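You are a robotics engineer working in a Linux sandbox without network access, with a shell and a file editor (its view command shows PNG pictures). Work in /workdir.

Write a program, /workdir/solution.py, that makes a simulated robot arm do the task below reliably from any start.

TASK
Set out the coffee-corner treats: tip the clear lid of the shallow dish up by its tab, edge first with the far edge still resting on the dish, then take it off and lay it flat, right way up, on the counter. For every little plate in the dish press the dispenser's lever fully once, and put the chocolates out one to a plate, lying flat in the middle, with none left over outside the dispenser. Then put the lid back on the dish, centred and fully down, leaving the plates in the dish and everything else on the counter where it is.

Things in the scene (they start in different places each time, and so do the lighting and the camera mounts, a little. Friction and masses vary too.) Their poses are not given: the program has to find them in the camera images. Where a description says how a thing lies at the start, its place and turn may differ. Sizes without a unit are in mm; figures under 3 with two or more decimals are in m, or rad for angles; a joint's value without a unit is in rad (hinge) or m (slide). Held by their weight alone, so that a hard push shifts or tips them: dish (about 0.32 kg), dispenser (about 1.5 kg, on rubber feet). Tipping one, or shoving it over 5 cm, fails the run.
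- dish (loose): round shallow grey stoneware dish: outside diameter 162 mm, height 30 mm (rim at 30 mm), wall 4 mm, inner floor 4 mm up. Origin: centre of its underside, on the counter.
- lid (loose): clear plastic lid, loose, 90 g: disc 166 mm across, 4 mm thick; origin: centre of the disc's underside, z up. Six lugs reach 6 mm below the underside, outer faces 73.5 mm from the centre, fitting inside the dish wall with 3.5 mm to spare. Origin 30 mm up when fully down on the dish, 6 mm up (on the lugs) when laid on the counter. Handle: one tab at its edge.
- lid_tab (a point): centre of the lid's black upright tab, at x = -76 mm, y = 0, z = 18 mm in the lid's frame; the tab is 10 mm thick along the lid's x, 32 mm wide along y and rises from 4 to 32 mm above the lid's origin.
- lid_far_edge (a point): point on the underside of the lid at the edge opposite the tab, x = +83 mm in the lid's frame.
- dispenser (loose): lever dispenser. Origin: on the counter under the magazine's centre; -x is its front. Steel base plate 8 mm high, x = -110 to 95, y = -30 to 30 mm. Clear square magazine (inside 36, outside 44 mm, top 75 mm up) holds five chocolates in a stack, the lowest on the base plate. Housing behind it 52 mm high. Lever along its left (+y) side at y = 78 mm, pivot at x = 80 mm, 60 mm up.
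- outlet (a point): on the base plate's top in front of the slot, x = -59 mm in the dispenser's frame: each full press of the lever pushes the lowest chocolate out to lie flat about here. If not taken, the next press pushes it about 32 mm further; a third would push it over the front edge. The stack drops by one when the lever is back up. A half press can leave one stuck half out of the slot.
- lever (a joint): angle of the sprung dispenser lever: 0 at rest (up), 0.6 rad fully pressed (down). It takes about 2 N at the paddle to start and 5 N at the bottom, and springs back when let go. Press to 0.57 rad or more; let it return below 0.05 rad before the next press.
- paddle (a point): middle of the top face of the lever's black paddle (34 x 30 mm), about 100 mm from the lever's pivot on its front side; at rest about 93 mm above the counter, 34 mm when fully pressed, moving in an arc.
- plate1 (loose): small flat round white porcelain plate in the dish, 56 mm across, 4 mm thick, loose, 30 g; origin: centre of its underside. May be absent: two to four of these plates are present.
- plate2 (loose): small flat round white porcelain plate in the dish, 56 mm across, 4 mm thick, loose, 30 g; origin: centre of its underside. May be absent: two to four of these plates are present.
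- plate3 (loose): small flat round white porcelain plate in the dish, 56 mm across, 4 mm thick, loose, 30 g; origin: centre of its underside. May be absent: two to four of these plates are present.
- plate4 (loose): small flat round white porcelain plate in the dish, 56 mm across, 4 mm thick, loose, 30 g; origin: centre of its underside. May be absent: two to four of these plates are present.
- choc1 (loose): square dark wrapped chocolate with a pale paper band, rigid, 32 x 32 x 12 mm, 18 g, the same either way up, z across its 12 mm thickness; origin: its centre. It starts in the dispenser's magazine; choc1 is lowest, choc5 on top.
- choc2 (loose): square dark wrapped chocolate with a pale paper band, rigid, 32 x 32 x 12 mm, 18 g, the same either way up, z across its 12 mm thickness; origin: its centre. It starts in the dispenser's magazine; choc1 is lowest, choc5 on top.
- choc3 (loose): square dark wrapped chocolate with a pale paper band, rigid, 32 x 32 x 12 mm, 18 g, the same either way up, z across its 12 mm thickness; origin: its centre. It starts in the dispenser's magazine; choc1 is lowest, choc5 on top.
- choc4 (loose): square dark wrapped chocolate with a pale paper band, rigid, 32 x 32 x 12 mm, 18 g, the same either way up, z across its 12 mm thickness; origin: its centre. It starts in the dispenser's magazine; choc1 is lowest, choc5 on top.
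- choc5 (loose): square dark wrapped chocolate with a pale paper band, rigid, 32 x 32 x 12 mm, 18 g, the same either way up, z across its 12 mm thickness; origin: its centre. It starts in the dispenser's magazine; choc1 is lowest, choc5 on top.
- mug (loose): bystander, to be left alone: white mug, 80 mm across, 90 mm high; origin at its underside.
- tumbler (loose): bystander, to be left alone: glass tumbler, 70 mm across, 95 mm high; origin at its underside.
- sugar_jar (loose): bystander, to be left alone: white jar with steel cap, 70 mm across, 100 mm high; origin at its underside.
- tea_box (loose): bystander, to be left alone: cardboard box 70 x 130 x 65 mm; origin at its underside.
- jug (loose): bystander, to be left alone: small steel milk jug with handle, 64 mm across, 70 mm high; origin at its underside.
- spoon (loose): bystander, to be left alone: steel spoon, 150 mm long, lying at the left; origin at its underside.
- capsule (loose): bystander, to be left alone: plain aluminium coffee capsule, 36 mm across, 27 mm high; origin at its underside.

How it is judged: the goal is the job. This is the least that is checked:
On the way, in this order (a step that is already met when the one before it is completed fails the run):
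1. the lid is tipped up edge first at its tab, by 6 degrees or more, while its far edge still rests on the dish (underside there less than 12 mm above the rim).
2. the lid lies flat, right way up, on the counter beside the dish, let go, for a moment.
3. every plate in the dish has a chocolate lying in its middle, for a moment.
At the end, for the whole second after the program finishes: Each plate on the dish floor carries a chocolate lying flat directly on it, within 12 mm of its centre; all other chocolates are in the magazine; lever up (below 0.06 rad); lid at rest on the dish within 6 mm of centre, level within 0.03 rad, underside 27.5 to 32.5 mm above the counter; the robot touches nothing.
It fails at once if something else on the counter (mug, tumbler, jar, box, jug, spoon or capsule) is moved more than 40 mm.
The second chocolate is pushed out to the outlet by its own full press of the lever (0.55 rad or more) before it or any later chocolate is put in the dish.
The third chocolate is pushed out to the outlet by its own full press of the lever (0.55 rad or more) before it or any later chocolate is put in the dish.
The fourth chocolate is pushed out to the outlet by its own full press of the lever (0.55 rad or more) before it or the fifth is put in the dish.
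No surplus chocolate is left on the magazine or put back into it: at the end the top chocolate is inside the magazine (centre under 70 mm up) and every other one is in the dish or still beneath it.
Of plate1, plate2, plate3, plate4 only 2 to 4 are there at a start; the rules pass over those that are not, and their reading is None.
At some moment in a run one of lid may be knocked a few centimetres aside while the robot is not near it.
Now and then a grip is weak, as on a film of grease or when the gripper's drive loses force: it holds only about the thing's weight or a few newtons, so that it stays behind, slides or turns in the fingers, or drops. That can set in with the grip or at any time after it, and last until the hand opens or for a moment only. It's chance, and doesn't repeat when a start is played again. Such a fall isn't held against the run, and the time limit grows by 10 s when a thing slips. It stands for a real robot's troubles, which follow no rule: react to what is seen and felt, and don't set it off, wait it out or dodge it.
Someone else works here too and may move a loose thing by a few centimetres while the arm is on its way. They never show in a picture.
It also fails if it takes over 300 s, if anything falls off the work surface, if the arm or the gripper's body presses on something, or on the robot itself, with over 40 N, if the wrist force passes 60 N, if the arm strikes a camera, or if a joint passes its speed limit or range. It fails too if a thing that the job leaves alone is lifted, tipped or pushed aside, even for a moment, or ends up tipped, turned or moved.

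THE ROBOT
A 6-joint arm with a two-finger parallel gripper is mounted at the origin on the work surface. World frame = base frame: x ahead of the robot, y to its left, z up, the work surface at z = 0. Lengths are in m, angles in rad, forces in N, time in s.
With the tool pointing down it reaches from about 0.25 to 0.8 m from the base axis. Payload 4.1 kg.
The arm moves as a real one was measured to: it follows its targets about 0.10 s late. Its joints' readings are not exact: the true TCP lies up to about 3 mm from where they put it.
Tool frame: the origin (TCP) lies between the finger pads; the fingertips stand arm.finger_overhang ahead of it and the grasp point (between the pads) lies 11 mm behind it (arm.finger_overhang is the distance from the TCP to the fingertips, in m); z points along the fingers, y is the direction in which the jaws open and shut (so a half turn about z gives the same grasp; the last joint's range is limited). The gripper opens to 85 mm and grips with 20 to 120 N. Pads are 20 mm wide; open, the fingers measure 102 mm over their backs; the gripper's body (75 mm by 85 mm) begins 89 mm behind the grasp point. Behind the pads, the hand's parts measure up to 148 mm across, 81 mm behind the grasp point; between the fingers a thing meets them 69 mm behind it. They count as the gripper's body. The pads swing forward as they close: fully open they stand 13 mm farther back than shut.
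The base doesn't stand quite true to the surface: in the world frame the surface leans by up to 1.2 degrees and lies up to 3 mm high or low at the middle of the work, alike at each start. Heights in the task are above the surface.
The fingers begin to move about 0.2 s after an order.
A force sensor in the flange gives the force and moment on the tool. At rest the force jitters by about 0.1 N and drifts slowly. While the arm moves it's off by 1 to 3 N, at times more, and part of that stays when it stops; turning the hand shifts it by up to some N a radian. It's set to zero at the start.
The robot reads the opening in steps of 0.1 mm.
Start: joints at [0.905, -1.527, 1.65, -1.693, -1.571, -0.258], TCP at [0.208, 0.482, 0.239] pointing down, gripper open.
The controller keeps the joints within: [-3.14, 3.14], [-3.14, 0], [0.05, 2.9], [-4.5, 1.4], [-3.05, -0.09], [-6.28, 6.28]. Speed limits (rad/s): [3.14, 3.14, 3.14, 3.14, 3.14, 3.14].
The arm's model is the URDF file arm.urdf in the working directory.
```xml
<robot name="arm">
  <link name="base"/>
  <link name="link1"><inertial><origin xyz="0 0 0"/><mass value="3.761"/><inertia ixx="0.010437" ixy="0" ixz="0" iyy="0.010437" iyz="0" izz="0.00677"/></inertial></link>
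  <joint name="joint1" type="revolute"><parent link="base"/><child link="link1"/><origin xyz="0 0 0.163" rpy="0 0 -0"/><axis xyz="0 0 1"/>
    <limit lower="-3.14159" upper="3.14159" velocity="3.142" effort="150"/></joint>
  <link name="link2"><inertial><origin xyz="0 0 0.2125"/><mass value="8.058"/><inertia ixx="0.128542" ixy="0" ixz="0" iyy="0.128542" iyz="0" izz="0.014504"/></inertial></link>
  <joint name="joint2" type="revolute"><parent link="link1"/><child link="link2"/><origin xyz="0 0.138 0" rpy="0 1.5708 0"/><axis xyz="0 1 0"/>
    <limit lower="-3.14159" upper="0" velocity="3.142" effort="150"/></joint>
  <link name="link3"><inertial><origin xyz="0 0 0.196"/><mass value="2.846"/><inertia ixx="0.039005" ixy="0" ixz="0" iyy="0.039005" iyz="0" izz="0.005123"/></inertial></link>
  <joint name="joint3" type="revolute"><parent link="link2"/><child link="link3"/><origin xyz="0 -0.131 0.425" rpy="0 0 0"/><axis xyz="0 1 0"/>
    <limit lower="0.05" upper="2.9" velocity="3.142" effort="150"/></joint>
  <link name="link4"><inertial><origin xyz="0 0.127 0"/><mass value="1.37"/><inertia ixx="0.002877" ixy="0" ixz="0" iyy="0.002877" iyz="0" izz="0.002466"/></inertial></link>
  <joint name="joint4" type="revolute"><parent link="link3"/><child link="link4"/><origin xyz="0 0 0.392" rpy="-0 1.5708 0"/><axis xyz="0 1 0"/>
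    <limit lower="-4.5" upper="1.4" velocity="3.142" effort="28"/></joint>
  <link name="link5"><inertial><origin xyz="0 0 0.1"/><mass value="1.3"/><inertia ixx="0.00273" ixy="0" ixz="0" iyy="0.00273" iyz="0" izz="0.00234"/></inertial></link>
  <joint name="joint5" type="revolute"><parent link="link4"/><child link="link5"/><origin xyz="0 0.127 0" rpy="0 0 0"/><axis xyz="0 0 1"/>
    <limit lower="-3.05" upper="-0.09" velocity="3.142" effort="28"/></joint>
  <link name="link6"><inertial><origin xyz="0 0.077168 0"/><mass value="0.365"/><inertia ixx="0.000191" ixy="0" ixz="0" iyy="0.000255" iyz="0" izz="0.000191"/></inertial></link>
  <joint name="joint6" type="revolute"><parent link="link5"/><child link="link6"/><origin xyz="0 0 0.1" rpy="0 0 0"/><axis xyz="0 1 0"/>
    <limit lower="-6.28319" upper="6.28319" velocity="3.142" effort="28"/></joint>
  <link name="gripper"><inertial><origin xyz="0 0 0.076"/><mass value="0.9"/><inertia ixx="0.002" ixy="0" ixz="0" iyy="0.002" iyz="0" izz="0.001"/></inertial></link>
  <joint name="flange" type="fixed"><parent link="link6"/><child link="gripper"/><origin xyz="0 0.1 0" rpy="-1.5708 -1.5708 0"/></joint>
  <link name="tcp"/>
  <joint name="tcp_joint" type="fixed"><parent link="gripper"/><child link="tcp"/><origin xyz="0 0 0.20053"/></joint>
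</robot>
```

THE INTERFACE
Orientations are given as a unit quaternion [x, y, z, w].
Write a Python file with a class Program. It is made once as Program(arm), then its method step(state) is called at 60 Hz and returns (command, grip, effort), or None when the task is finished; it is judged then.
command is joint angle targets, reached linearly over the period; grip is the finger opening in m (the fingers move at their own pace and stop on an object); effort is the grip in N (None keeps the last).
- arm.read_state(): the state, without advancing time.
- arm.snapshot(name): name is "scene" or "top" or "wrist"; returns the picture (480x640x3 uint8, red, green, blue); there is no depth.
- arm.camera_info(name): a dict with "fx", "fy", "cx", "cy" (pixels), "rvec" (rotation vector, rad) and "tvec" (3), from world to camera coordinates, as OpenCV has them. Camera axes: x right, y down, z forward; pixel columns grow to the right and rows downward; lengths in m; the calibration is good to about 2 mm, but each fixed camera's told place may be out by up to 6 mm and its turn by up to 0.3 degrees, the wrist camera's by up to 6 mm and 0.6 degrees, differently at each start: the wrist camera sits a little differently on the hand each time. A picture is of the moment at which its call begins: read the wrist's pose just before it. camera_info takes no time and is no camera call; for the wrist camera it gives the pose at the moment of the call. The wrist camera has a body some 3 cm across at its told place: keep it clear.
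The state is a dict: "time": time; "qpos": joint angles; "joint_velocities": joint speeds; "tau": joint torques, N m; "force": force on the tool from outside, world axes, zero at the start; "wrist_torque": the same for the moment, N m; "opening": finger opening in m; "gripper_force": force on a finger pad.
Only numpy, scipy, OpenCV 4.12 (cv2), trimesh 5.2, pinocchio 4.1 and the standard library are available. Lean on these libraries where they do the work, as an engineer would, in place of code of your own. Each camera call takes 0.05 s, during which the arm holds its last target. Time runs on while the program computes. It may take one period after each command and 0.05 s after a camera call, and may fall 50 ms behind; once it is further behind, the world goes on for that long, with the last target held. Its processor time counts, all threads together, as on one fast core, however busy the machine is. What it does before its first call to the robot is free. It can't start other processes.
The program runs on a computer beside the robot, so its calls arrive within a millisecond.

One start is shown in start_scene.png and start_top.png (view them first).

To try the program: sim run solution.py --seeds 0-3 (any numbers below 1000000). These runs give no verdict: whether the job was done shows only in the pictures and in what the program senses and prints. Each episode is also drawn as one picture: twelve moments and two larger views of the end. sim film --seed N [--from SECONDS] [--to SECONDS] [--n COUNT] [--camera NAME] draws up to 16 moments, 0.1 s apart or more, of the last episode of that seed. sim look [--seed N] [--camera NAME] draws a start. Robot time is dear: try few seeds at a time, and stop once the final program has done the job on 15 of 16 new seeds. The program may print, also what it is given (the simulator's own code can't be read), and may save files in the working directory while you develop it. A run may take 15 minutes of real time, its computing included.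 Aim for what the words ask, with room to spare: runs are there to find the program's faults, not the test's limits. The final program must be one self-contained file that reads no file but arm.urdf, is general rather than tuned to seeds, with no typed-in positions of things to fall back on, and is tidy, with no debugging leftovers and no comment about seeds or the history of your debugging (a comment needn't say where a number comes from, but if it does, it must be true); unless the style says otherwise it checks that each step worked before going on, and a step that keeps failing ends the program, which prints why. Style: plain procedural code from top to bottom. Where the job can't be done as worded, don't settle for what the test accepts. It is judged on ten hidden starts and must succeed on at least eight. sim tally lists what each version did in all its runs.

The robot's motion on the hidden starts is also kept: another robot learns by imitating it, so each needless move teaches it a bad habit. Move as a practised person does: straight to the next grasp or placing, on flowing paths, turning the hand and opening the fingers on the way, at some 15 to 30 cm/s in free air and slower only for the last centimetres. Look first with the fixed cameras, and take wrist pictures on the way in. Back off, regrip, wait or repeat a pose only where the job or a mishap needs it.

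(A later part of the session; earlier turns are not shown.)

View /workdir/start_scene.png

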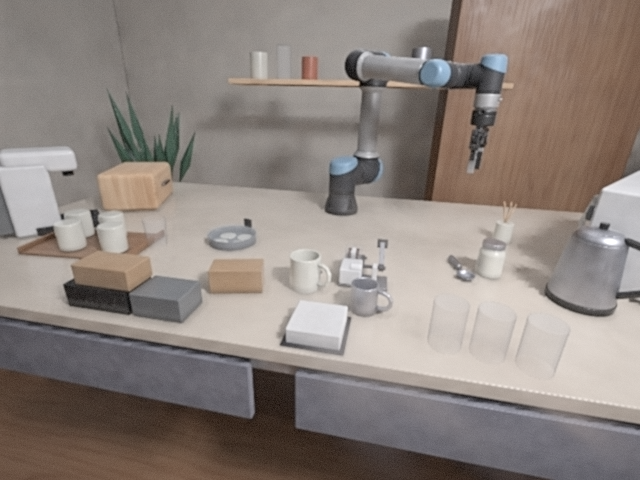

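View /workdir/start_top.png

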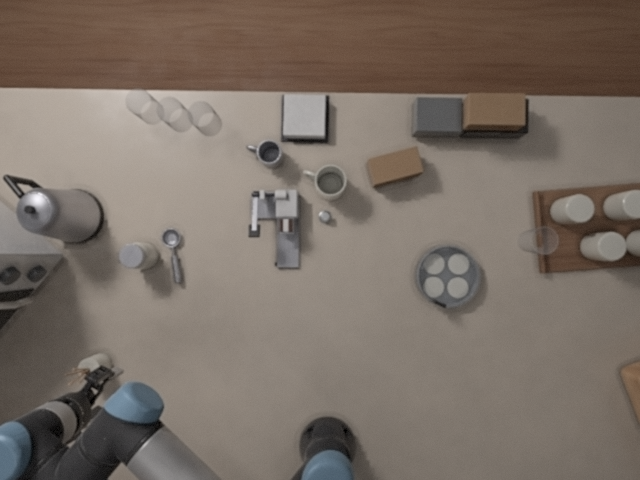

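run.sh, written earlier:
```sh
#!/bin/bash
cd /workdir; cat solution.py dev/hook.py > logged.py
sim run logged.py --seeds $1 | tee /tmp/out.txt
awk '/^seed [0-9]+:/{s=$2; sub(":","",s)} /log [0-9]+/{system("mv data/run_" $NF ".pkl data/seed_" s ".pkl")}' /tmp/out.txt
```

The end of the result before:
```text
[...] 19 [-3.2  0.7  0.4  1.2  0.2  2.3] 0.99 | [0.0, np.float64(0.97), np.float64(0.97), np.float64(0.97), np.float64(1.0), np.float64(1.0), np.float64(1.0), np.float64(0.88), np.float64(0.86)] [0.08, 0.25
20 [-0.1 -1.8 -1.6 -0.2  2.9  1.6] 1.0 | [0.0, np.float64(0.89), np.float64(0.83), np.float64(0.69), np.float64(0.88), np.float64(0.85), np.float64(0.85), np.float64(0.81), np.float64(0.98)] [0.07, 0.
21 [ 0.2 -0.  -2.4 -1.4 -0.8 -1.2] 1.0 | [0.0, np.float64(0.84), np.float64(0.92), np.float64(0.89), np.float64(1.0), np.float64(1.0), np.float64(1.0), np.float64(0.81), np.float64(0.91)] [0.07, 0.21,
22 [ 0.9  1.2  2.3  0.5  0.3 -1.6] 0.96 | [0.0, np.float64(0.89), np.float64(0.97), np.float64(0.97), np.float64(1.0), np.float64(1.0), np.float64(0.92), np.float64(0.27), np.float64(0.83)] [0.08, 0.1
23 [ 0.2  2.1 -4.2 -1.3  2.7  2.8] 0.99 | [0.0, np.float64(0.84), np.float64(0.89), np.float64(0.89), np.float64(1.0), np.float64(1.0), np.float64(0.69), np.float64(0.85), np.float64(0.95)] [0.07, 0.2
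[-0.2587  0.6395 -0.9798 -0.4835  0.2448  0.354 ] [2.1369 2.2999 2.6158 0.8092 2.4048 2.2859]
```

```bash
cd /workdir/dev && cat > e1.py <<'E'
from ed import *
rep('def open_dish():\n','def open_dish():\n    """Tip the lid up, take it off and lay it on the counter, clear of the dish."""\n')
rep('def close_dish():\n','def close_dish():\n    """Put the lid back, and set it again if it is not seen to lie fully down."""\n')
rep('def serve(plate):\n','def serve(plate):\n    """Dispense one chocolate and keep at it until it lies in the middle of this plate."""\n')
rep('FAST, RISING, SINKING, CAREFUL, GENTLE = 0.28, 0.2, 0.15, 0.1, 0.028','FAST, RISING, SINKING, CAREFUL, GENTLE = 0.28, 0.2, 0.15, 0.1, 0.028     # speeds')
rep('''    while empty_plates():
''','''    while empty_plates():       # farthest first, so that no chocolate is carried over a served one
''')
done()
E
python e1.py; cd ..; cp solution.py dev/final_candidate.py; sim run solution.py --seeds 100-103; sim film --seed 100 --camera wrist --from 30 --n 2
```

```text
seed 100: ran (41.95 s, 0.05 s of it while the program computed)
  peaks (forces smoothed over 0.04 s; joint_speed as a share of its limit): {'wrist_N': 14.87, 'joint_speed': 0.69}; upsets: ['lid knocked at 20.6 s']
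  printed:
    done: 3 plates served
seed 101: ran (33.63 s)
  peaks (forces smoothed over 0.04 s; joint_speed as a share of its limit): {'wrist_N': 13.03, 'joint_speed': 0.75}
  printed:
    done: 2 plates served
seed 102: ran (42.52 s)
  peaks (forces smoothed over 0.04 s; joint_speed as a share of its limit): {'wrist_N': 15.27, 'joint_speed': 0.6}
  printed:
    the lid slipped
    done: 3 plates served
seed 103: ran (38.63 s)
  peaks (forces smoothed over 0.04 s; joint_speed as a share of its limit): {'wrist_N': 14.25, 'joint_speed': 0.51}
  printed:
    the lid is not seated
    the lid is not seated
    done: 2 plates served
seed 100 drawn, picture: /workdir/pics/film_60_100.png
seed 101 drawn, picture: /workdir/pics/film_60_101.png
seed 102 drawn, picture: /workdir/pics/film_60_102.png
seed 103 drawn, picture: /workdir/pics/film_60_103.png
4 run
picture: /workdir/pics/part_3_100.png
```

```bash
cd /workdir/dev && cp ../pics/film_60_103.png /tmp/f103.png; sim film --seed 103 --camera wrist --from 26 --n 16; ./run.sh 101,103; python t17.py 103 | cut -c1-150; python - <<'E'
from show import *
for s in (101,103,21,9,12):
    st=[r for r in load(s) if r[0]=='st'];V=np.array([r[1]['joint_velocities'] for r in st]);t=[r[1]['time'] for r in st]
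    print(s,[(j,round(t[abs(V[:,j]).argmax()],2),round(abs(V[:,j]).max()/3.14,2)) for j in range(6)],[round(r[4]['time'],2) for r in load(s) if r[0]=='pic'][:8])
E
```

View /workdir/pics/part_3_100.png

```text
picture: /workdir/dev/pics/part_0_103.png
seed 101: ran (33.67 s)
  peaks (forces smoothed over 0.04 s; joint_speed as a share of its limit): {'wrist_N': 15.99, 'joint_speed': 0.75}
  printed:
    log 430137326408
    done: 2 plates served
seed 103: ran (40.35 s)
  peaks (forces smoothed over 0.04 s; joint_speed as a share of its limit): {'wrist_N': 14.25, 'joint_speed': 0.51}
  printed:
    log 430028617222
    the lid is not seated
    the lid is not seated
    done: 2 plates served
seed 101 drawn, picture: /workdir/pics/film_62_101.png
seed 103 drawn, picture: /workdir/pics/film_62_103.png
2 run
seed 103
  4.18 at [-0.6  0.1 30.1] slid 0.0 held [ 0. -0.] dz 0.2 0.00 0.014 dish True [0.3 0.5 0. ] [0.51, 0.42, 0.74, 0.49]
  5.00 at [ 2.   1.5 46.6] slid 0.0 held [ 0.3 -1.4] dz -0.1 0.16 0.014 dish True [0.8 0.3 0. ] [0.7, 0.6, 0.71, 0.7]
  6.32 at [ 16.3 198.5  78.8] slid 0.0 held [ 0.8 -0.6] dz 2.5 0.74 0.019 
  26.48 at [ 19.6 232.9   6.1] slid 7.8 held [-0.3 -2.9] dz -2.4 0.26 0.024 
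  27.25 at [ 15.  173.   70.2] slid 29.7 held [ 2.  -1.5] dz 3.4 0.28 0.024 
  27.70 at [ 4.2 48.1 70.1] slid 29.7 held [1.8 1. ] dz 2.1 0.00 0.021 dish True [2.2 1.8 0. ] [0.93]
  28.00 at [-1.1  0.7 72.5] slid 29.5 held [-0.1 -0.8] dz -0.6 0.00 0.024 dish True [-0.7  0.7  0. ] [0.94]
  end False [ 1.  -1.  -9.4] 0.47
  31.62 at [-0.1 -6.  30. ] slid 0.0 held [ 1.2 -2.1] dz 6.8 0.38 0.021 dish False [0. 0. 0.] [0.37, 0.21, 0.38, 0.41]
  31.77 at [-0.1 -5.2 30.3] slid 0.0 held [ 1.1 -2.8] dz 6.7 0.38 0.019 dish False [-0. -0.  0.] [0.38, 0.0, 0.38, 0.41]
  32.28 at [  0.2  37.3 107.8] slid 0.0 held [ 0.9 -3.8] dz 2.3 0.07 0.021 dish True [ 0.2 -0.4  0. ] [0.99]
  32.65 at [  0.   22.1 104.9] slid 0.0 held [ 0.7 -3.3] dz 2.4 0.00 0.021 dish True [-0.3  0.1  0. ] [0.99]
  33.03 at [-0.   0.2 55. ] slid 0.0 held [ 0.8 -2.9] dz 5.6 0.00 0.020 dish True [0.  0.4 0. ] [0.83]
  end False [ 0.4 -3.5  3.8] 0.79
  35.97 at [ 0.1 -1.4 30.2] slid 0.0 held [-0.  0.] dz 0.0 0.00 0.014 dish True [ 1.1 -4.2  0. ] [0.37, 0.31, 0.0, 0.52]
  36.12 at [ 0.2 -0.9 30.5] slid 0.0 held [ 0.6 -1.8] dz 4.5 0.00 0.017 dish False [0. 0. 0.] [0.4, 0.31, 0.37, 0.5]
  36.63 at [  0.1  37.3 107.8] slid 0.0 held [ 0.8 -2.4] dz 1.9 0.00 0.016 dish True [ 1.  -0.3  0. ] [0.99]
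  37.00 at [ -0.4  22.1 104.9] slid 0.0 held [ 0.3 -2.1] dz 2.3 0.00 0.015 dish True [-0.3  0.1  0. ] [0.99]
  37.38 at [-0.   0.2 55. ] slid 0.0 held [ 0.6 -1.9] dz 3.8 0.00 0.015 dish True [0.1 0.5 0. ] [0.84]
  end True [ 0.5 -2.   0.3] 0.89
101 [(0, 9.08, np.float64(0.34)), (1, 5.25, np.float64(0.2)), (2, 5.25, np.float64(0.21)), (3, 29.55, np.float64(0.25)), (4, 5.27, np.float64(0.18)), (5, 27.72, np.float64(0.67))] [0.0, 0.05, 0.1, 2.47, 2.92, 4.03, 4.85, 6.2]
103 [(0, 1.63, np.float64(0.27)), (1, 25.25, np.float64(0.24)), (2, 9.25, np.float64(0.21)), (3, 26.9, np.float64(0.25)), (4, 5.4, np.float64(0.27)), (5, 25.07, np.float64(0.45))] [0.0, 0.05, 0.1, 2.62, 3.07, 4.18, 5.0, 6.32]
21 [(0, 56.53, np.float64(0.28)), (1, 56.58, np.float64(0.32)), (2, 4.53, np.float64(0.25)), (3, 4.52, np.float64(0.34)), (4, 4.52, np.float64(0.05)), (5, 7.52, np.float64(0.46))] [0.0, 0.05, 0.1, 1.73, 2.18, 3.3, 4.12, 5.45]
9 [(0, 8.4, np.float64(0.25)), (1, 26.82, np.float64(0.23)), (2, 5.37, np.float64(0.28)), (3, 5.37, np.float64(0.36)), (4, 5.38, np.float64(0.06)), (5, 8.45, np.float64(0.5))] [0.0, 0.05, 0.1, 2.42, 2.87, 3.03, 4.15, 4.97]
12 [(0, 8.35, np.float64(0.25)), (1, 45.07, np.float64(0.21)), (2, 5.32, np.float64(0.28)), (3, 5.32, np.float64(0.36)), (4, 5.35, np.float64(0.02)), (5, 8.4, np.float64(0.57))] [0.0, 0.05, 0.1, 2.53, 2.98, 4.1, 4.92, 6.27]
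```

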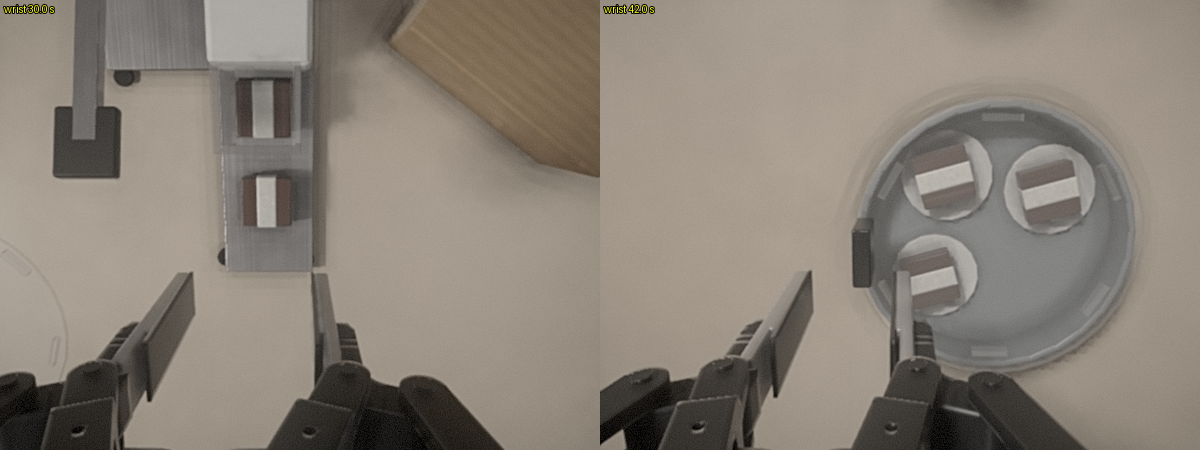

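```bash
cd /workdir/dev && python show.py 103 24.5 29.9 | cut -c1-140; python - <<'E'
from show import *
T=[tile(p,f,2)[300:760,150:900] for p,f in pictures(load(103)) if 25.2<p[4]['time']<31.7]
save('m.png',mosaic(T[:9],3))
for r in load(103):
    if r[0]=='st' and 26.2<r[1]['time']<29.5 and round(r[1]['time']*60)%8==0: print(f"{r[1]['time']:.2f}",(r[3][:3]*1e3).round(1),np.round(r[1]['force'],1),round(r[1]['opening']*1e3,1),round(r[1]['gripper_force'],1))
E
```

View /workdir/pics/m.png

```text
       see_lid [ 0.309  -0.0314  0.006   0.      0.      0.6116] 0.0
       see_lid [ 0.309  -0.0314  0.006   0.      0.      0.6116] 0.0
       see_lid [ 0.309  -0.0314  0.006   0.      0.      0.6116] 0.0
       see_lid [ 0.309  -0.0314  0.006   0.      0.      0.6116] 0.0
       see_lid [ 0.2975 -0.017   0.006   0.      0.      0.6477] 0.0
       see_lid [ 0.3024 -0.0233  0.0059  0.      0.      0.6247] 0.93
       see_lid [ 0.2976 -0.0169  0.006   0.      0.      0.6537] 0.0
       see_lid [ 0.3023 -0.0234  0.0059  0.      0.      0.6411] 0.91
25.43 <approach (True, array([ 0.3024, -0.0233,  0.065 ,  0.    ,  0.    , -0.9461]))
26.48 <grasp (True, array([ 0.3024, -0.0233,  0.015 ,  0.    ,  0.    , -0.9461]))
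       tab_shift [0.0022 0.     0.     0.     0.     0.    ] 0.83
26.48 <grip_lid (None, array([ 0.3024, -0.0233,  0.015 ,  0.    ,  0.    , -0.9461]))
       tab_shift [ 0.      0.     -0.0297  0.      0.      0.    ] 0.83
       see_held_lid [ 0.3363 -0.0748  0.0438 -0.0004 -0.0001  0.6233] 0.28
       tab_shift [ 0.      0.     -0.0297  0.      0.      0.    ] 0.83
       see_held_lid [ 0.4004 -0.1824  0.0425  0.0003  0.0001  0.6549] 0.0
       fit [ 0.4853 -0.1767 -0.0002  0.      0.      0.    ] 0.93
27.77 <approach (True, array([ 0.4223, -0.2193,  0.079 ,  0.    ,  0.    , -0.9461]))
       tab_shift [ 0.      0.     -0.0295  0.      0.      0.    ] 0.83
       see_held_lid [ 0.4225 -0.2212  0.0438  0.0006  0.0002  0.6134] 0.0
       fit [ 0.4843 -0.1765 -0.0001  0.      0.      0.    ] 0.94
28.00 >touch_down [np.float64(0.039), 0.002, 0.01, np.float64(0.03549914162452023)]
29.53 <touch_down (np.float64(0.044284790888068706), array([ 0.4214, -0.2191,  0.0443,  0.    ,  0.    , -0.9461]))
26.27 [302.4 -23.3  15. ] [-2.9 -0.8  0.2] 36.6 0.0
26.40 [302.4 -23.3  15. ] [-3.4 -0.8  0.2] 16.6 0.0
26.67 [302.3 -23.2  15.8] [-3.5 -0.  -1.9] 8.5 23.2
26.80 [302.1 -23.1  27.5] [-3.8 -0.7 -2.7] 8.5 23.2
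26.93 [303.5 -25.   53. ] [-3.1  0.4 -1.5] 8.5 23.3
27.07 [310.9 -36.8  74.9] [-3.5  0.9  0.1] 8.5 23.3
27.20 [325.7 -61.6  79. ] [-3.4 -0.7 -0.8] 8.5 23.3
27.33 [344.5 -93.1  79.2] [-3.4  0.1 -0.9] 8.5 23.3
27.47 [ 363.4 -124.6   79.2] [-3.5 -0.5 -0.9] 8.5 23.3
27.60 [ 382.6 -156.8   79.1] [-4.3  0.3 -2.1] 8.5 23.3
27.87 [ 414.9 -211.    79. ] [-2.5 -2.1 -1.5] 8.5 23.3
28.00 [ 421.  -219.4   81.5] [-3.  -1.7 -1.3] 8.5 23.3
28.13 [ 422.2 -219.4   84.3] [-2.9 -1.1 -0.7] 8.5 23.3
28.27 [ 421.9 -219.3   81.4] [-3.1 -0.8 -0.7] 8.5 23.3
28.40 [ 421.4 -219.1   76.1] [-3.  -1.1 -1. ] 8.5 23.3
28.53 [ 421.3 -219.1   72.2] [-2.6 -1.2 -0.9] 8.5 23.3
28.67 [ 421.3 -219.1   68.5] [-2.8 -0.9 -1.1] 8.5 23.3
28.80 [ 421.3 -219.1   64.7] [-3.2 -1.1 -0.5] 8.5 23.3
28.93 [ 421.3 -219.1   61. ] [-3.  -1.8 -0.8] 8.5 23.3
29.07 [ 421.3 -219.1   57.3] [-3.6 -1.2 -1.2] 8.5 23.3
29.20 [ 421.3 -219.1   53.5] [-3.1 -0.9 -0.2] 8.5 23.3
29.33 [ 421.3 -219.1   49.8] [-3.3 -0.9 -1.1] 8.5 23.3
29.47 [ 421.3 -219.1   46.1] [-3.3 -0.7 -0.5] 8.5 23.3
```

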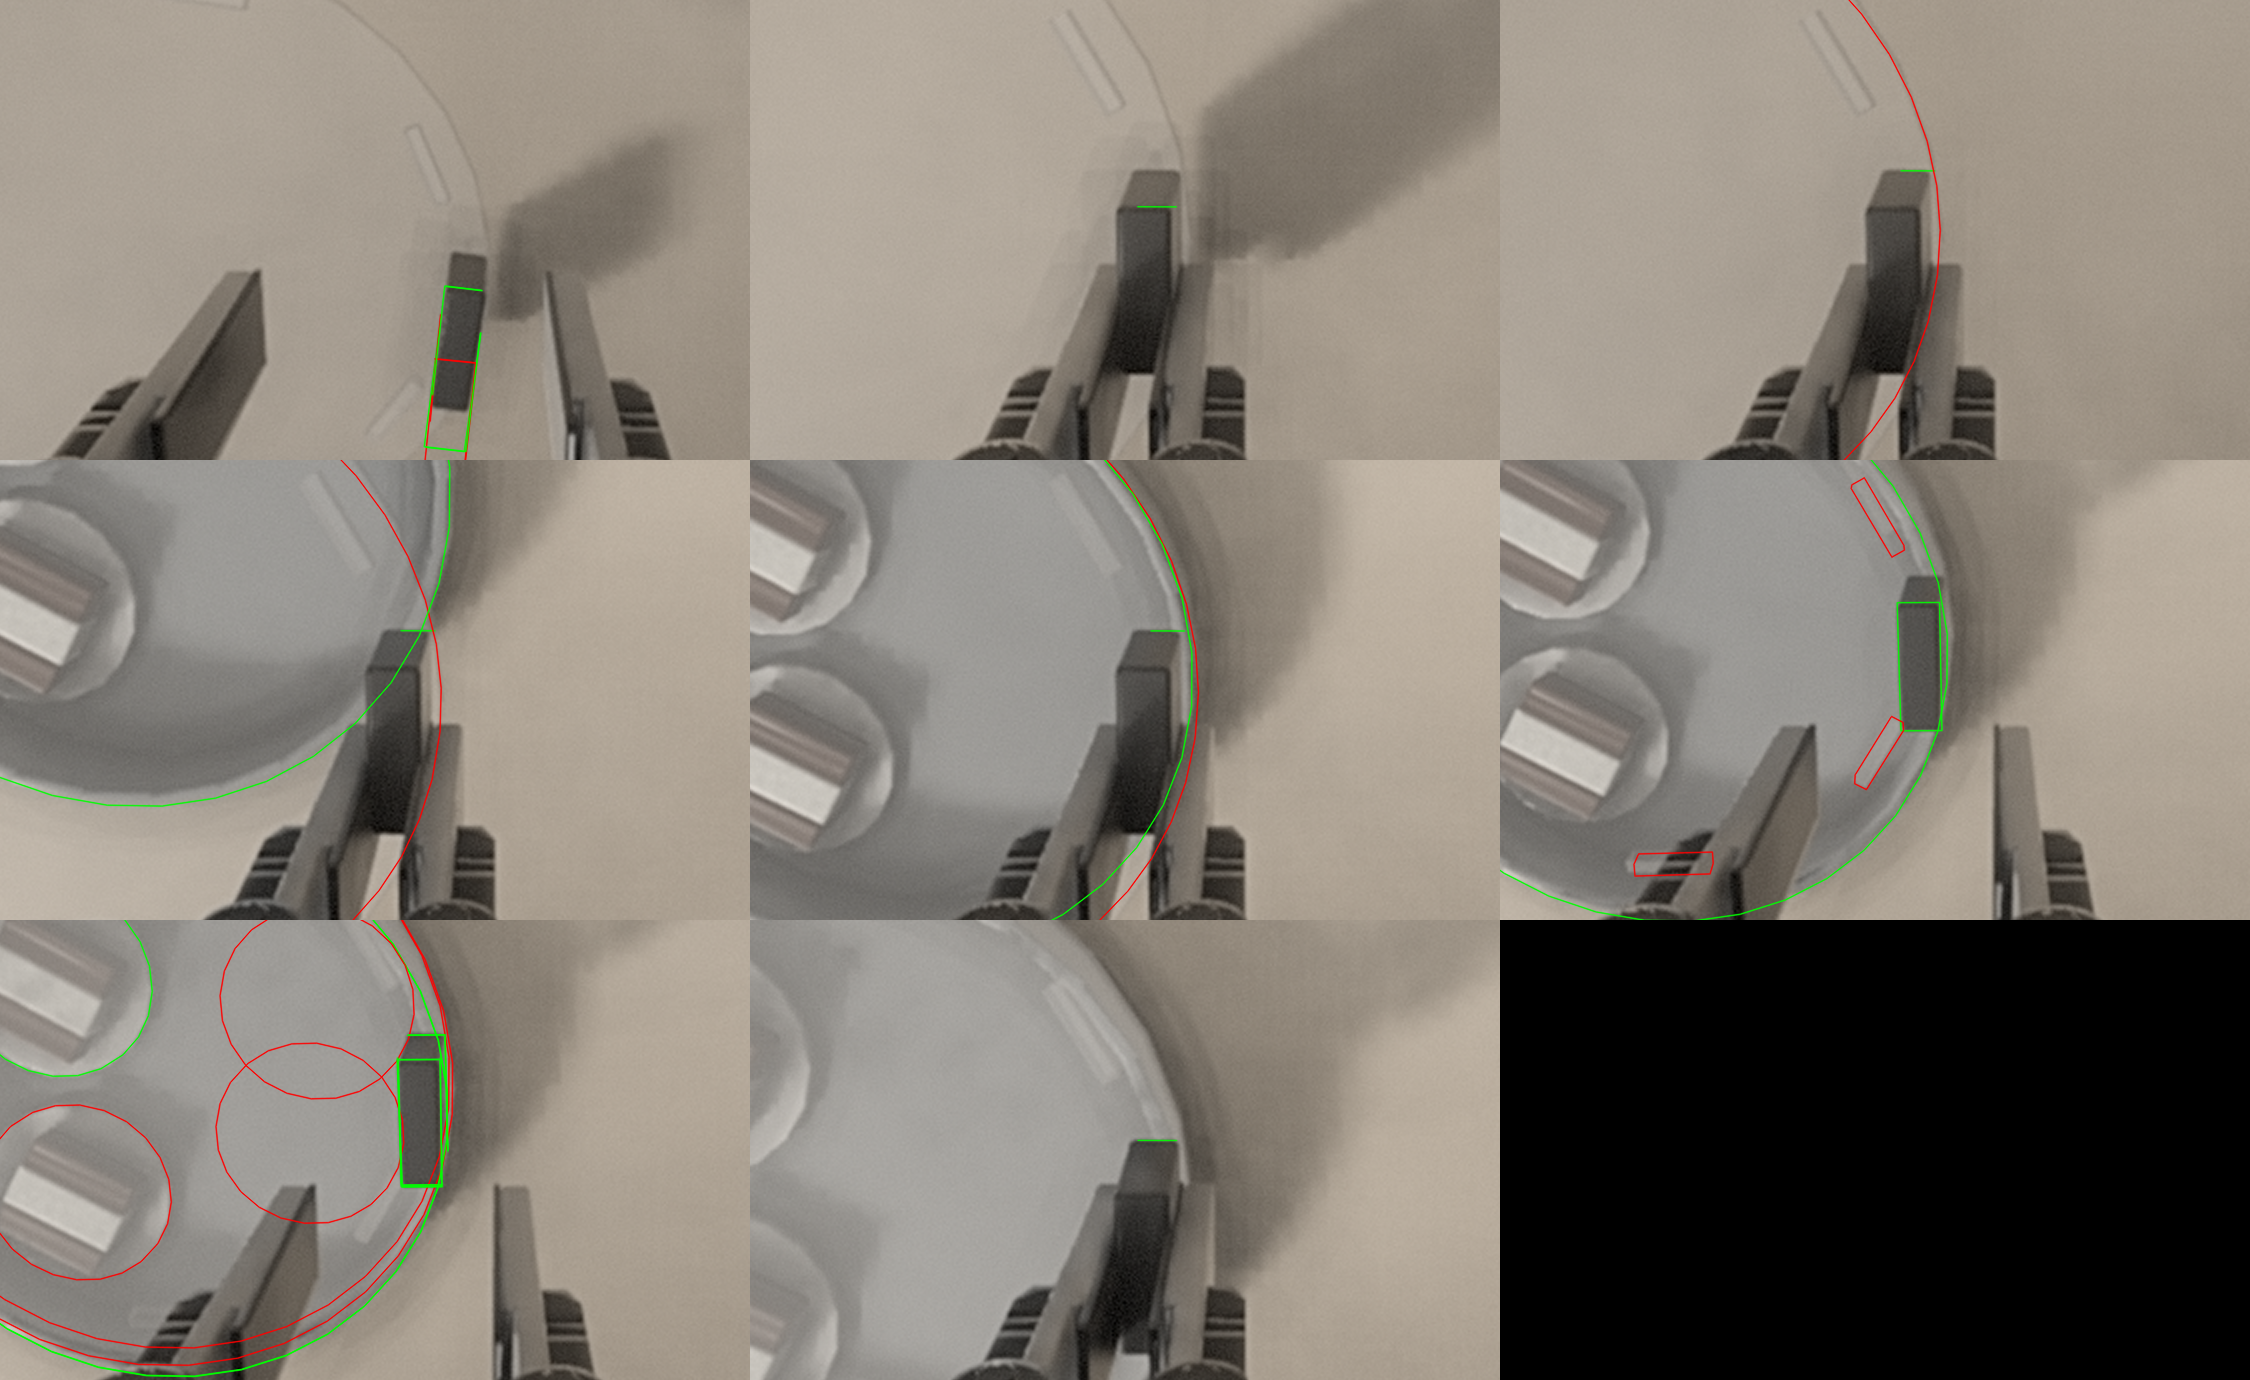

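```bash
cd /workdir/dev && cat > e1.py <<'E'
from ed import *
between('    parts = [box_mm((-22, 22), (-80, 80)','    return parts','''    parts = [box_mm((-22, 22), (-45, 45), (125, 130))]
    for side in (-1, 1):
        parts.append(box_mm((-11, 11), (side * (half - 0.5), side * (half + 8)), (tip, tip + 90)))
        parts.append(box_mm((-14, 14), (side * (half + 4), side * (half + 20)), (tip + 60, tip + 90)))
        parts.append(box_mm((-22, 22), (side * (half + 2), side * 80), (tip + 85, 115)))
''')
rep('"""Boxes that enclose the fingers and their linkage."""','"""Boxes that enclose the palm, the fingers and their linkage."""')
between('def tab_shift','def bluer_than','''def tab_shift(view, axis, starts):
    """How far the held tab is from where it is thought to be along one axis of the hand, by its end's foot and top."""
    view = SimpleNamespace(**{**vars(view), "matrix": view.matrix @ view.hand, "seen": np.ones_like(view.seen)})
    end = np.vstack([placed(robot.held.in_hand, [TAB_X, 0, z]) + lines_mm((16, 4, 0), (16, -4, 0))
                     for z in (0.004, TAB_TOP)])
    direction = np.eye(6)[axis]
    fits = [fit_edges(view, [(-view.light, 0.06, end)], start * direction, 0.01 * direction, (6, 2)) for start in starts]
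    shift, agreement = max(fits, key=lambda fit: fit[1] - 10 * abs(fit[0][axis]))
    return shift[axis] if agreement > 0.35 else 0.0


''')
rep('tab_shift(view, axis=2, around=-0.01)','tab_shift(view, axis=2, starts=(0, -0.015))')
rep('tab_shift(take_picture("wrist"), axis=0)','tab_shift(take_picture("wrist"), axis=0, starts=(0, -0.005, 0.005, -0.01, 0.01))')
between('def see_held_lid','def lid_is_seated','''def see_held_lid(view):
    """Find how the lid really sits in the fingers, by its tinted edge over the counter or its lugs over the dish."""
    see_slide(view)
    hand, eye = pose_of(view.hand, robot.goal[5]), np.linalg.inv(view.matrix)[:3, 3]
    guess = compose(compose(hand, robot.held.in_hand), make_pose(x=TAB_X, z=-robot.held.slid))
    lugs = sorted([lug - [TAB_X, 0, 0] for lug in LUGS], key=lambda lug: apart(placed(guess, lug).mean(axis=0), eye))
    if apart(compose(guess, make_pose(x=-TAB_X)), scene.dish) < 0.015:
        outlines = [(view.light, 0.02, np.vstack([silhouette(view, lug, guess) for lug in lugs[:2]]))]
    else:
        view = hiding(view, [placed(scene.dish, DISH * [1.02, 1.02, 1])])
        outlines = [(cv2.GaussianBlur(view.cool, (0, 0), 1), 0.003, silhouette(view, LID_FROM_TAB, guess))]
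    tab, agreement = fit_edges(view, outlines, guess, [0.001, 0.0001, 0.003, 0, 0, 0.05], (12, 6, 3, 2))
    if agreement > 0.5:
        robot.held.in_hand[[0, 1, 5]] = relative(hand, compose(tab, make_pose(x=-TAB_X)))[[0, 1, 5]]


''')
rep('''    robot.joints = solve_joints(target_at(robot.clock))
''','''    most = JOINT_SPEED * (robot.clock - robot.commanded_at)
    robot.joints = robot.joints + np.clip(solve_joints(target_at(robot.clock)) - robot.joints, -most, most)
    robot.commanded_at = robot.clock
''')
rep('robot.strokes, robot.clock = [], 0.0','robot.strokes, robot.clock, robot.commanded_at = [], 0.0, 0.0')
rep('HEADROOM = ','JOINT_SPEED = 2.1\nHEADROOM = ')
rep('0.2 * np.linalg.norm(change[3:])','0.23 * np.linalg.norm(change[3:])')
done()
E
python e1.py; cat > t23.py <<'E'
from replay import *
np.set_printoptions(precision=1,floatmode='fixed',sign=' ')
out=[]
for seed in sys.argv[1:]:
    P=pictures(load(seed));p=P[0][0];so.set_up_arm(Arm({'state':p[4],'wrist':p[2:4]}));so.calibrate_wrist_camera();print('seed',seed);prev=None
    for n,(p,f) in enumerate(P):
        if p[1]!='wrist' or p[4]['time']<.5: continue
        robot.arm=Arm({'state':p[4],p[1]:p[2:4]});vars(scene).update(copy.deepcopy(p[7]));robot.held=None;robot.goal=so.pose_of(so.hand_frame(p[4]));names={g[3] for g in f}
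        if p[5] and p[5]['width']<.02:
            first=prev is None
            if first: prev=so.SimpleNamespace(**copy.deepcopy(p[5]));prev.solid=so.TAB
            robot.held=prev;v=so.take_picture('wrist');FITS.clear()
            if first:
                s=so.tab_shift(v,0,(0,-.005,.005,-.01,.01));prev.in_hand[0]+=s;print(f"  {p[4]['time']:.2f} grasp shift {s*1e3:.1f} (was {[g[2][0][0] for g in f][0]*1e3:.1f})",[round(float(x[3][1]),2) for x in FITS]);continue
            so.see_held_lid(v);used=so.relative(p[5]['in_hand'],prev.in_hand)[:2]*1e3;lid=so.compose(robot.goal,prev.in_hand)
            print(f"     {p[4]['time']:.2f} d {so.apart(lid,scene.dish)*1e3:3.0f} z {lid[2]*1e3:.0f} slid {prev.slid*1e3:.1f} {[round(float(x[3][1]),2) for x in FITS[:2]]} held {so.relative(so.compose(FITS[-1][2],so.make_pose(.076)),so.compose(FITS[-1][3][0],so.make_pose(.076)))[:3]*1e3} {FITS[-1][3][1]:.2f} vs used {used}")
        else:
            prev=None
            if 'lid_is_seated' in names: r=so.lid_is_seated(so.take_picture('wrist'));print('  end',r,so.relative(FITS[-1][2],FITS[-1][3][0])[:3]*1e3,round(FITS[-1][3][1],2))
E
python t23.py 103 14 21 19 18 17 13 22 101
```

```text
seed 103
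  4.18 grasp shift -0.7 (was -1.3) [0.85, 0.15, 0.46, 0.46, 0.46]
     5.00 d   2 z 47 slid 0.0 [0.77, 0.5] held [ 0.4 -0.6 -1.1] 0.67 vs used [ 0.4 -1.2]
     6.32 d 199 z 79 slid 0.0 [0.77, 0.5] held [ 0.6  0.6  1.8] 0.76 vs used [ 1.0 -0.6]
  26.48 grasp shift 10.4 (was 2.2) [0.38, 0.31, 0.46, 0.31, 1.0]
     27.25 d 165 z 70 slid 0.0 [0.85, 0.54] held [ 0.7 -0.3  2.3] 0.58 vs used [ 0.7 -8.4]
     27.70 d  40 z 70 slid 0.0 [0.54, 0.54] held [-0.3  0.2 -0.0] 0.00 vs used [ 0.7 -8.4]
     28.00 d   8 z 73 slid 0.0 [0.54, 0.54] held [-0.7  2.7 -2.7] 0.43 vs used [ 0.7 -8.4]
  end False [ 1.0 -1.1 -9.3] 0.44
  31.62 grasp shift -12.2 (was -0.7) [0.54, 0.23, 0.46, 0.77, 0.46]
     31.77 d   6 z 30 slid 0.0 [0.46, 0.17] held [-1.1 -7.3 -0.7] 0.00 vs used [  0.0  11.5]
     32.28 d  49 z 108 slid 0.0 [0.46, 0.17] held [ 0.1  2.8  0.7] 0.00 vs used [  0.0  11.5]
     32.65 d  34 z 105 slid 0.0 [0.77, 0.25] held [-0.0 -0.0  0.0] 0.00 vs used [  0.0  11.5]
     33.03 d  12 z 55 slid 0.0 [0.62, 0.17] held [-2.2 -0.8 -5.4] 0.00 vs used [  0.0  11.5]
  end False [ 0.3 -3.5  3.8] 0.77
  35.97 grasp shift -0.7 (was -0.4) [1.0, 0.15, 0.08, 0.54, 0.46]
     36.12 d   3 z 30 slid 0.0 [1.0, 0.0] held [ 1.7 -2.0 -1.9] 0.76 vs used [ 1.7 -1.7]
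     36.63 d  36 z 108 slid 0.0 [0.92, 0.42] held [-0.7 -0.6  1.9] 0.11 vs used [ 1.7 -1.7]
     37.00 d  20 z 105 slid 0.0 [0.92, 0.42] held [-0.3 -0.2  2.4] 0.00 vs used [ 1.7 -1.7]
     37.38 d   3 z 55 slid 0.0 [0.92, 0.42] held [ 0.5 -0.3  1.7] 0.74 vs used [ 2.2 -2.0]
  end True [ 0.6 -2.0  0.3] 0.89
seed 14
  4.37 grasp shift -1.4 (was -1.4) [0.46, 0.38, 0.38, 0.23, 0.38]
     5.18 d   4 z 46 slid 0.0 [0.46, 0.0] held [ 0.7 -1.2 -2.4] 0.51 vs used [ 0.7 -1.2]
     6.52 d 204 z 79 slid 0.0 [0.92, 0.08] held [ 0.3  0.8  1.6] 0.73 vs used [ 1.0 -0.4]
  37.57 grasp shift -1.0 (was -1.5) [0.85, 0.23, 0.38, 0.46, 0.38]
     38.18 d 166 z 68 slid 0.0 [0.54, 0.54] held [ 0.9  0.1  1.8] 0.60 vs used [ 0.9 -0.5]
     38.63 d  47 z 70 slid 0.0 [0.38, 0.54] held [-0.1  0.2 -0.4] 0.00 vs used [ 0.2 -0.0]
     39.02 d   1 z 55 slid 0.0 [0.46, 0.54] held [-0.5 -0.8 -1.5] 0.77 vs used [-0.3 -0.8]
  end False [-1.9 -2.9  1.9] 0.51
  41.57 grasp shift -0.5 (was -0.5) [0.46, 0.31, 0.08, 0.38, 0.38]
     41.72 d   2 z 30 slid 0.0 [0.46, 0.08] held [ 1.3 -3.1  1.6] 0.42 vs used [ 0.0 -0.0]
     42.10 d   3 z 55 slid 0.0 [0.62, 0.0] held [ 0.7 -3.0  2.8] 0.58 vs used [ 0.7 -3.0]
  end False [-1.0 -0.2  2.7] 0.36
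  45.27 grasp shift -0.7 (was -0.7) [0.62, 0.38, 0.46, 0.23, 0.46]
     45.42 d   7 z 31 slid 0.0 [0.54, 0.08] held [ 1.1 -2.1  0.7] 0.71 vs used [ 1.1 -2.1]
     45.80 d   3 z 55 slid 0.0 [0.69, 0.08] held [-0.0  0.2 -4.9] 0.70 vs used [ 1.1 -1.9]
  end True [-0.1 -1.9  0.2] 0.95
seed 21
  3.30 grasp shift -1.2 (was -1.3) [0.92, 0.38, 0.38, 0.46, 0.38]
     4.12 d   3 z 47 slid 2.0 [0.38, 0.15] held [-0.4 -0.7 -1.9] 0.48 vs used [ 0.0 -0.1]
     5.45 d 196 z 79 slid 0.0 [1.0, 0.54] held [ 0.9  0.1  1.7] 0.72 vs used [ 0.9  0.0]
  55.83 grasp shift -1.3 (was -1.4) [1.0, 0.23, 0.38, 0.69, 0.15]
     56.80 d 173 z 70 slid 0.0 [1.0, 0.54] held [ 0.9  0.0  2.7] 0.70 vs used [ 0.9 -0.1]
     57.25 d  48 z 70 slid 0.0 [1.0, 0.08] held [ 0.2 -0.0  1.9] 0.72 vs used [ 0.2 -0.0]
     57.82 d  39 z 116 slid 0.0 [0.85, 0.15] held [-0.1 -0.5  0.2] 0.05 vs used [ 0.0  0.0]
     58.22 d  15 z 108 slid 0.0 [1.0, 0.23] held [ 0.0 -0.2  0.2] 0.00 vs used [ 0.0  0.0]
     58.60 d   0 z 55 slid 0.0 [1.0, 0.31] held [ 0.1 -0.6 -0.4] 0.39 vs used [ 0.0  0.0]
  end True [-1.3 -0.6  0.2] 0.71
seed 19
  4.18 grasp shift -1.7 (was -1.8) [0.46, 0.54, 0.31, 0.46, 0.08]
     5.00 d   6 z 47 slid 1.6 [0.54, 0.0] held [ 0.3  0.8  1.8] 0.95 vs used [ 0.3  0.8]
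     6.40 d 210 z 78 slid 0.0 [0.46, 0.5] held [-0.2 -0.4 -0.3] 0.96 vs used [ 0.1  0.4]
  52.78 grasp shift -4.0 (was -4.5) [0.08, 0.92, 0.38, 0.23, 0.0]
     53.57 d 174 z 70 slid 0.0 [0.46, 0.5] held [ 0.2  0.1  0.1] 0.97 vs used [ 0.2  0.5]
     54.02 d  49 z 70 slid 0.0 [0.54, 0.5] held [ 0.1  0.1  0.9] 0.74 vs used [ 0.1  0.1]
     54.40 d   1 z 55 slid 0.0 [0.46, 0.5] held [ 0.0  0.5  0.4] 0.97 vs used [ 0.0  0.5]
  end False [-3.0  4.4  3.5] 0.78
  56.95 grasp shift -0.9 (was -0.3) [0.62, 0.0, 0.08, 0.31, 0.38]
     57.10 d   2 z 30 slid 0.0 [0.62, 0.0] held [ 0.7  3.0 -2.2] 0.43 vs used [ 0.0 -0.6]
     57.48 d   1 z 55 slid 0.0 [0.62, 0.5] held [ 0.6  3.2 -2.5] 0.52 vs used [ 0.4  0.1]
  end False [-0.5  2.6  3.8] 0.9
  60.37 grasp shift -0.6 (was -0.3) [1.0, 0.0, 0.08, 0.46, 0.38]
     60.52 d   2 z 30 slid 0.0 [1.0, 0.0] held [ 0.8  2.5 -0.4] 0.67 vs used [ 0.8  2.2]
     60.90 d   0 z 55 slid 0.0 [1.0, 0.5] held [-0.1 -0.3 -0.9] 0.64 vs used [-0.4 -0.2]
  end True [-1.4 -0.4  1.3] 0.99
seed 18
  4.60 grasp shift -0.4 (was -0.2) [0.92, 0.15, 0.08, 0.46, 0.38]
     5.42 d   3 z 47 slid 0.0 [0.92, 0.08] held [ 0.4  1.0 -1.6] 0.80 vs used [ 0.4  0.9]
     6.80 d 209 z 78 slid 2.4 [0.46, 0.0] held [ 0.2 -0.3  2.3] 0.89 vs used [ 0.5  0.6]
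  35.27 grasp shift -1.0 (was -0.9) [0.54, 0.08, 0.15, 0.15, 0.38]
     35.92 d 166 z 69 slid 0.0 [0.69, 0.0] held [ 0.5  0.6 -0.3] 0.93 vs used [ 0.5  0.6]
     36.37 d  44 z 70 slid 0.0 [1.0, 0.0] held [ 0.1  0.0 -0.5] 0.89 vs used [ 0.1  0.0]
     36.75 d   1 z 55 slid 3.9 [0.92, 0.38] held [-0.6 -0.5 -3.3] 0.94 vs used [-0.6 -0.5]
  end False [-5.0  0.6  3.9] 0.9
  41.20 grasp shift -10.3 (was 1.0) [0.54, 0.15, 0.08, 0.69, 0.46]
     41.32 d  15 z 33 slid 0.0 [0.46, 0.08] held [-0.2 12.6  3.1] 0.41 vs used [  0.0 -10.3]
     41.70 d  10 z 55 slid 0.0 [0.54, 0.0] held [ 0.9  2.4  0.7] 0.20 vs used [  0.0 -10.3]
  end False [ 2.8  3.4  1.6] 0.59
  44.98 grasp shift -0.0 (was -0.1) [0.77, 0.15, 0.0, 0.54, 0.38]
     45.13 d   5 z 31 slid 0.0 [0.46, 0.0] held [ 0.9  1.5 -2.9] 0.64 vs used [ 0.9  1.6]
     45.52 d   2 z 55 slid 0.0 [0.54, 0.0] held [-0.1  0.3 -2.8] 0.80 vs used [ 0.8  1.9]
  end True [-0.1  1.0  0.5] 0.99
seed 17
  2.87 grasp shift -0.7 (was -1.3) [0.77, 0.0, 0.31, 0.46, 0.08]
     3.68 d   3 z 47 slid 0.0 [1.0, 0.08] held [ 0.6  0.8  0.7] 0.63 vs used [ 0.6  1.3]
     5.02 d 204 z 79 slid 0.0 [1.0, 0.54] held [-0.3 -0.1 -0.2] 0.95 vs used [ 0.2  1.2]
  28.63 grasp shift -0.5 (was -1.2) [0.54, 0.15, 0.38, 0.46, 0.0]
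     29.57 d 172 z 70 slid 0.0 [0.54, 0.54] held [ 0.5  0.1  0.6] 0.88 vs used [ 0.5  0.8]
     30.02 d  47 z 70 slid 0.0 [0.54, 0.54] held [ 0.0 -0.2  1.1] 0.15 vs used [-0.0 -0.0]
     30.40 d   0 z 55 slid 0.0 [0.54, 0.54] held [-1.0 -2.1 -3.4] 0.50 vs used [-0.0 -0.0]
  end True [-0.2  0.2  0.4] 0.93
seed 13
  3.92 grasp shift -1.9 (was -1.2) [0.54, 0.85, 0.38, 0.38, 0.38]
     4.73 d   4 z 47 slid 0.0 [0.54, 0.0] held [-0.2  2.3  6.1] 0.82 vs used [-0.2  1.5]
     6.10 d 202 z 79 slid 2.5 [0.62, 0.54] held [ 0.7 -0.2  1.6] 0.91 vs used [ 0.5  1.3]
  45.38 grasp shift -0.8 (was -0.7) [0.54, 0.0, 0.38, 0.38, 0.38]
     46.13 d 170 z 70 slid 0.0 [0.62, 0.54] held [ 0.5  1.0 -0.1] 0.90 vs used [ 0.5  0.9]
     46.58 d  45 z 70 slid 0.0 [0.92, 0.0] held [-0.0  0.0  0.3] 0.89 vs used [-0.0  0.0]
     46.97 d   0 z 55 slid 0.0 [0.92, 0.0] held [-0.0  0.3 -2.2] 0.86 vs used [-0.0  0.3]
  end True [-0.5  0.8  1.0] 1.0
seed 22
  4.37 grasp shift -1.2 (was -0.9) [1.0, 0.15, 0.38, 0.38, 0.38]
     5.18 d   7 z 46 slid 19.5 [0.31, 0.75] held [ 4.4  0.9 -7.3] 0.74 vs used [ 4.4  0.5]
  7.75 grasp shift 0.5 (was 0.8) [0.92, 0.31, 0.08, 0.46, 0.38]
     8.57 d   7 z 46 slid 15.3 [0.38, 0.83] held [ 3.4  1.5 -6.8] 0.82 vs used [ 3.4  1.2]
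  11.35 grasp shift -1.3 (was -0.9) [0.92, 0.08, 0.38, 0.38, 0.38]
     12.17 d   4 z 47 slid 0.0 [1.0, 0.0] held [ 0.1  1.7 -3.1] 0.85 vs used [ 0.1  1.2]
  15.43 grasp shift -0.3 (was -0.3) [0.54, 0.54, 0.15, 0.15, 0.31]
     16.25 d  11 z 49 slid 0.0 [0.46, 0.42] held [ 0.9 -1.0 -1.6] 0.56 vs used [ 0.9 -1.0]
  18.83 grasp shift -1.8 (was -0.8) [0.54, 0.77, 0.38, 0.38, 0.38]
     19.65 d  12 z 50 slid 0.0 [0.54, 0.5] held [-0.8 -0.2 -3.2] 0.71 vs used [-0.8 -1.3]
     21.00 d 208 z 80 slid 0.0 [0.46, 0.08] held [ 1.5  2.1 -2.5] 0.94 vs used [ 0.8  0.8]
  53.75 grasp shift -0.9 (was -0.7) [0.92, 0.15, 0.38, 0.46, 0.38]
     54.50 d 172 z 70 slid 0.0 [1.0, 0.5] held [ 0.0  1.2 -0.1] 0.92 vs used [ 0.0  1.0]
     54.95 d  46 z 70 slid 0.0 [0.92, 0.0] held [ 0.0  0.1 -0.1] 0.93 vs used [ 0.0  0.1]
     55.33 d   1 z 55 slid 0.0 [0.92, 0.0] held [-0.3  0.4  2.3] 0.85 vs used [-0.4  0.4]
  end True [-0.6  0.6  0.2] 1.0
seed 101
  4.03 grasp shift -0.7 (was -0.5) [0.92, 0.23, 0.08, 0.46, 0.38]
     4.85 d   3 z 47 slid 0.0 [1.0, 0.08] held [ 0.2  1.7 -3.9] 0.85 vs used [ 0.2  1.4]
     6.20 d 200 z 79 slid 0.0 [0.92, 0.0] held [-0.1 -0.3 -0.5] 0.93 vs used [ 0.1  1.1]
  29.13 grasp shift -0.7 (was -0.4) [0.92, 0.08, 0.08, 0.31, 0.38]
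     29.87 d 172 z 70 slid 0.0 [0.92, 0.0] held [ 0.2  1.4  0.3] 0.91 vs used [ 0.2  1.1]
     30.32 d  47 z 70 slid 0.0 [0.92, 0.0] held [ 0.2  0.3  0.4] 0.65 vs used [ 0.2  0.3]
     30.70 d   1 z 55 slid 0.0 [1.0, 0.0] held [-0.3  0.2 -4.3] 0.88 vs used [-0.3  0.2]
  end True [-0.1  0.1  0.2] 1.0
```

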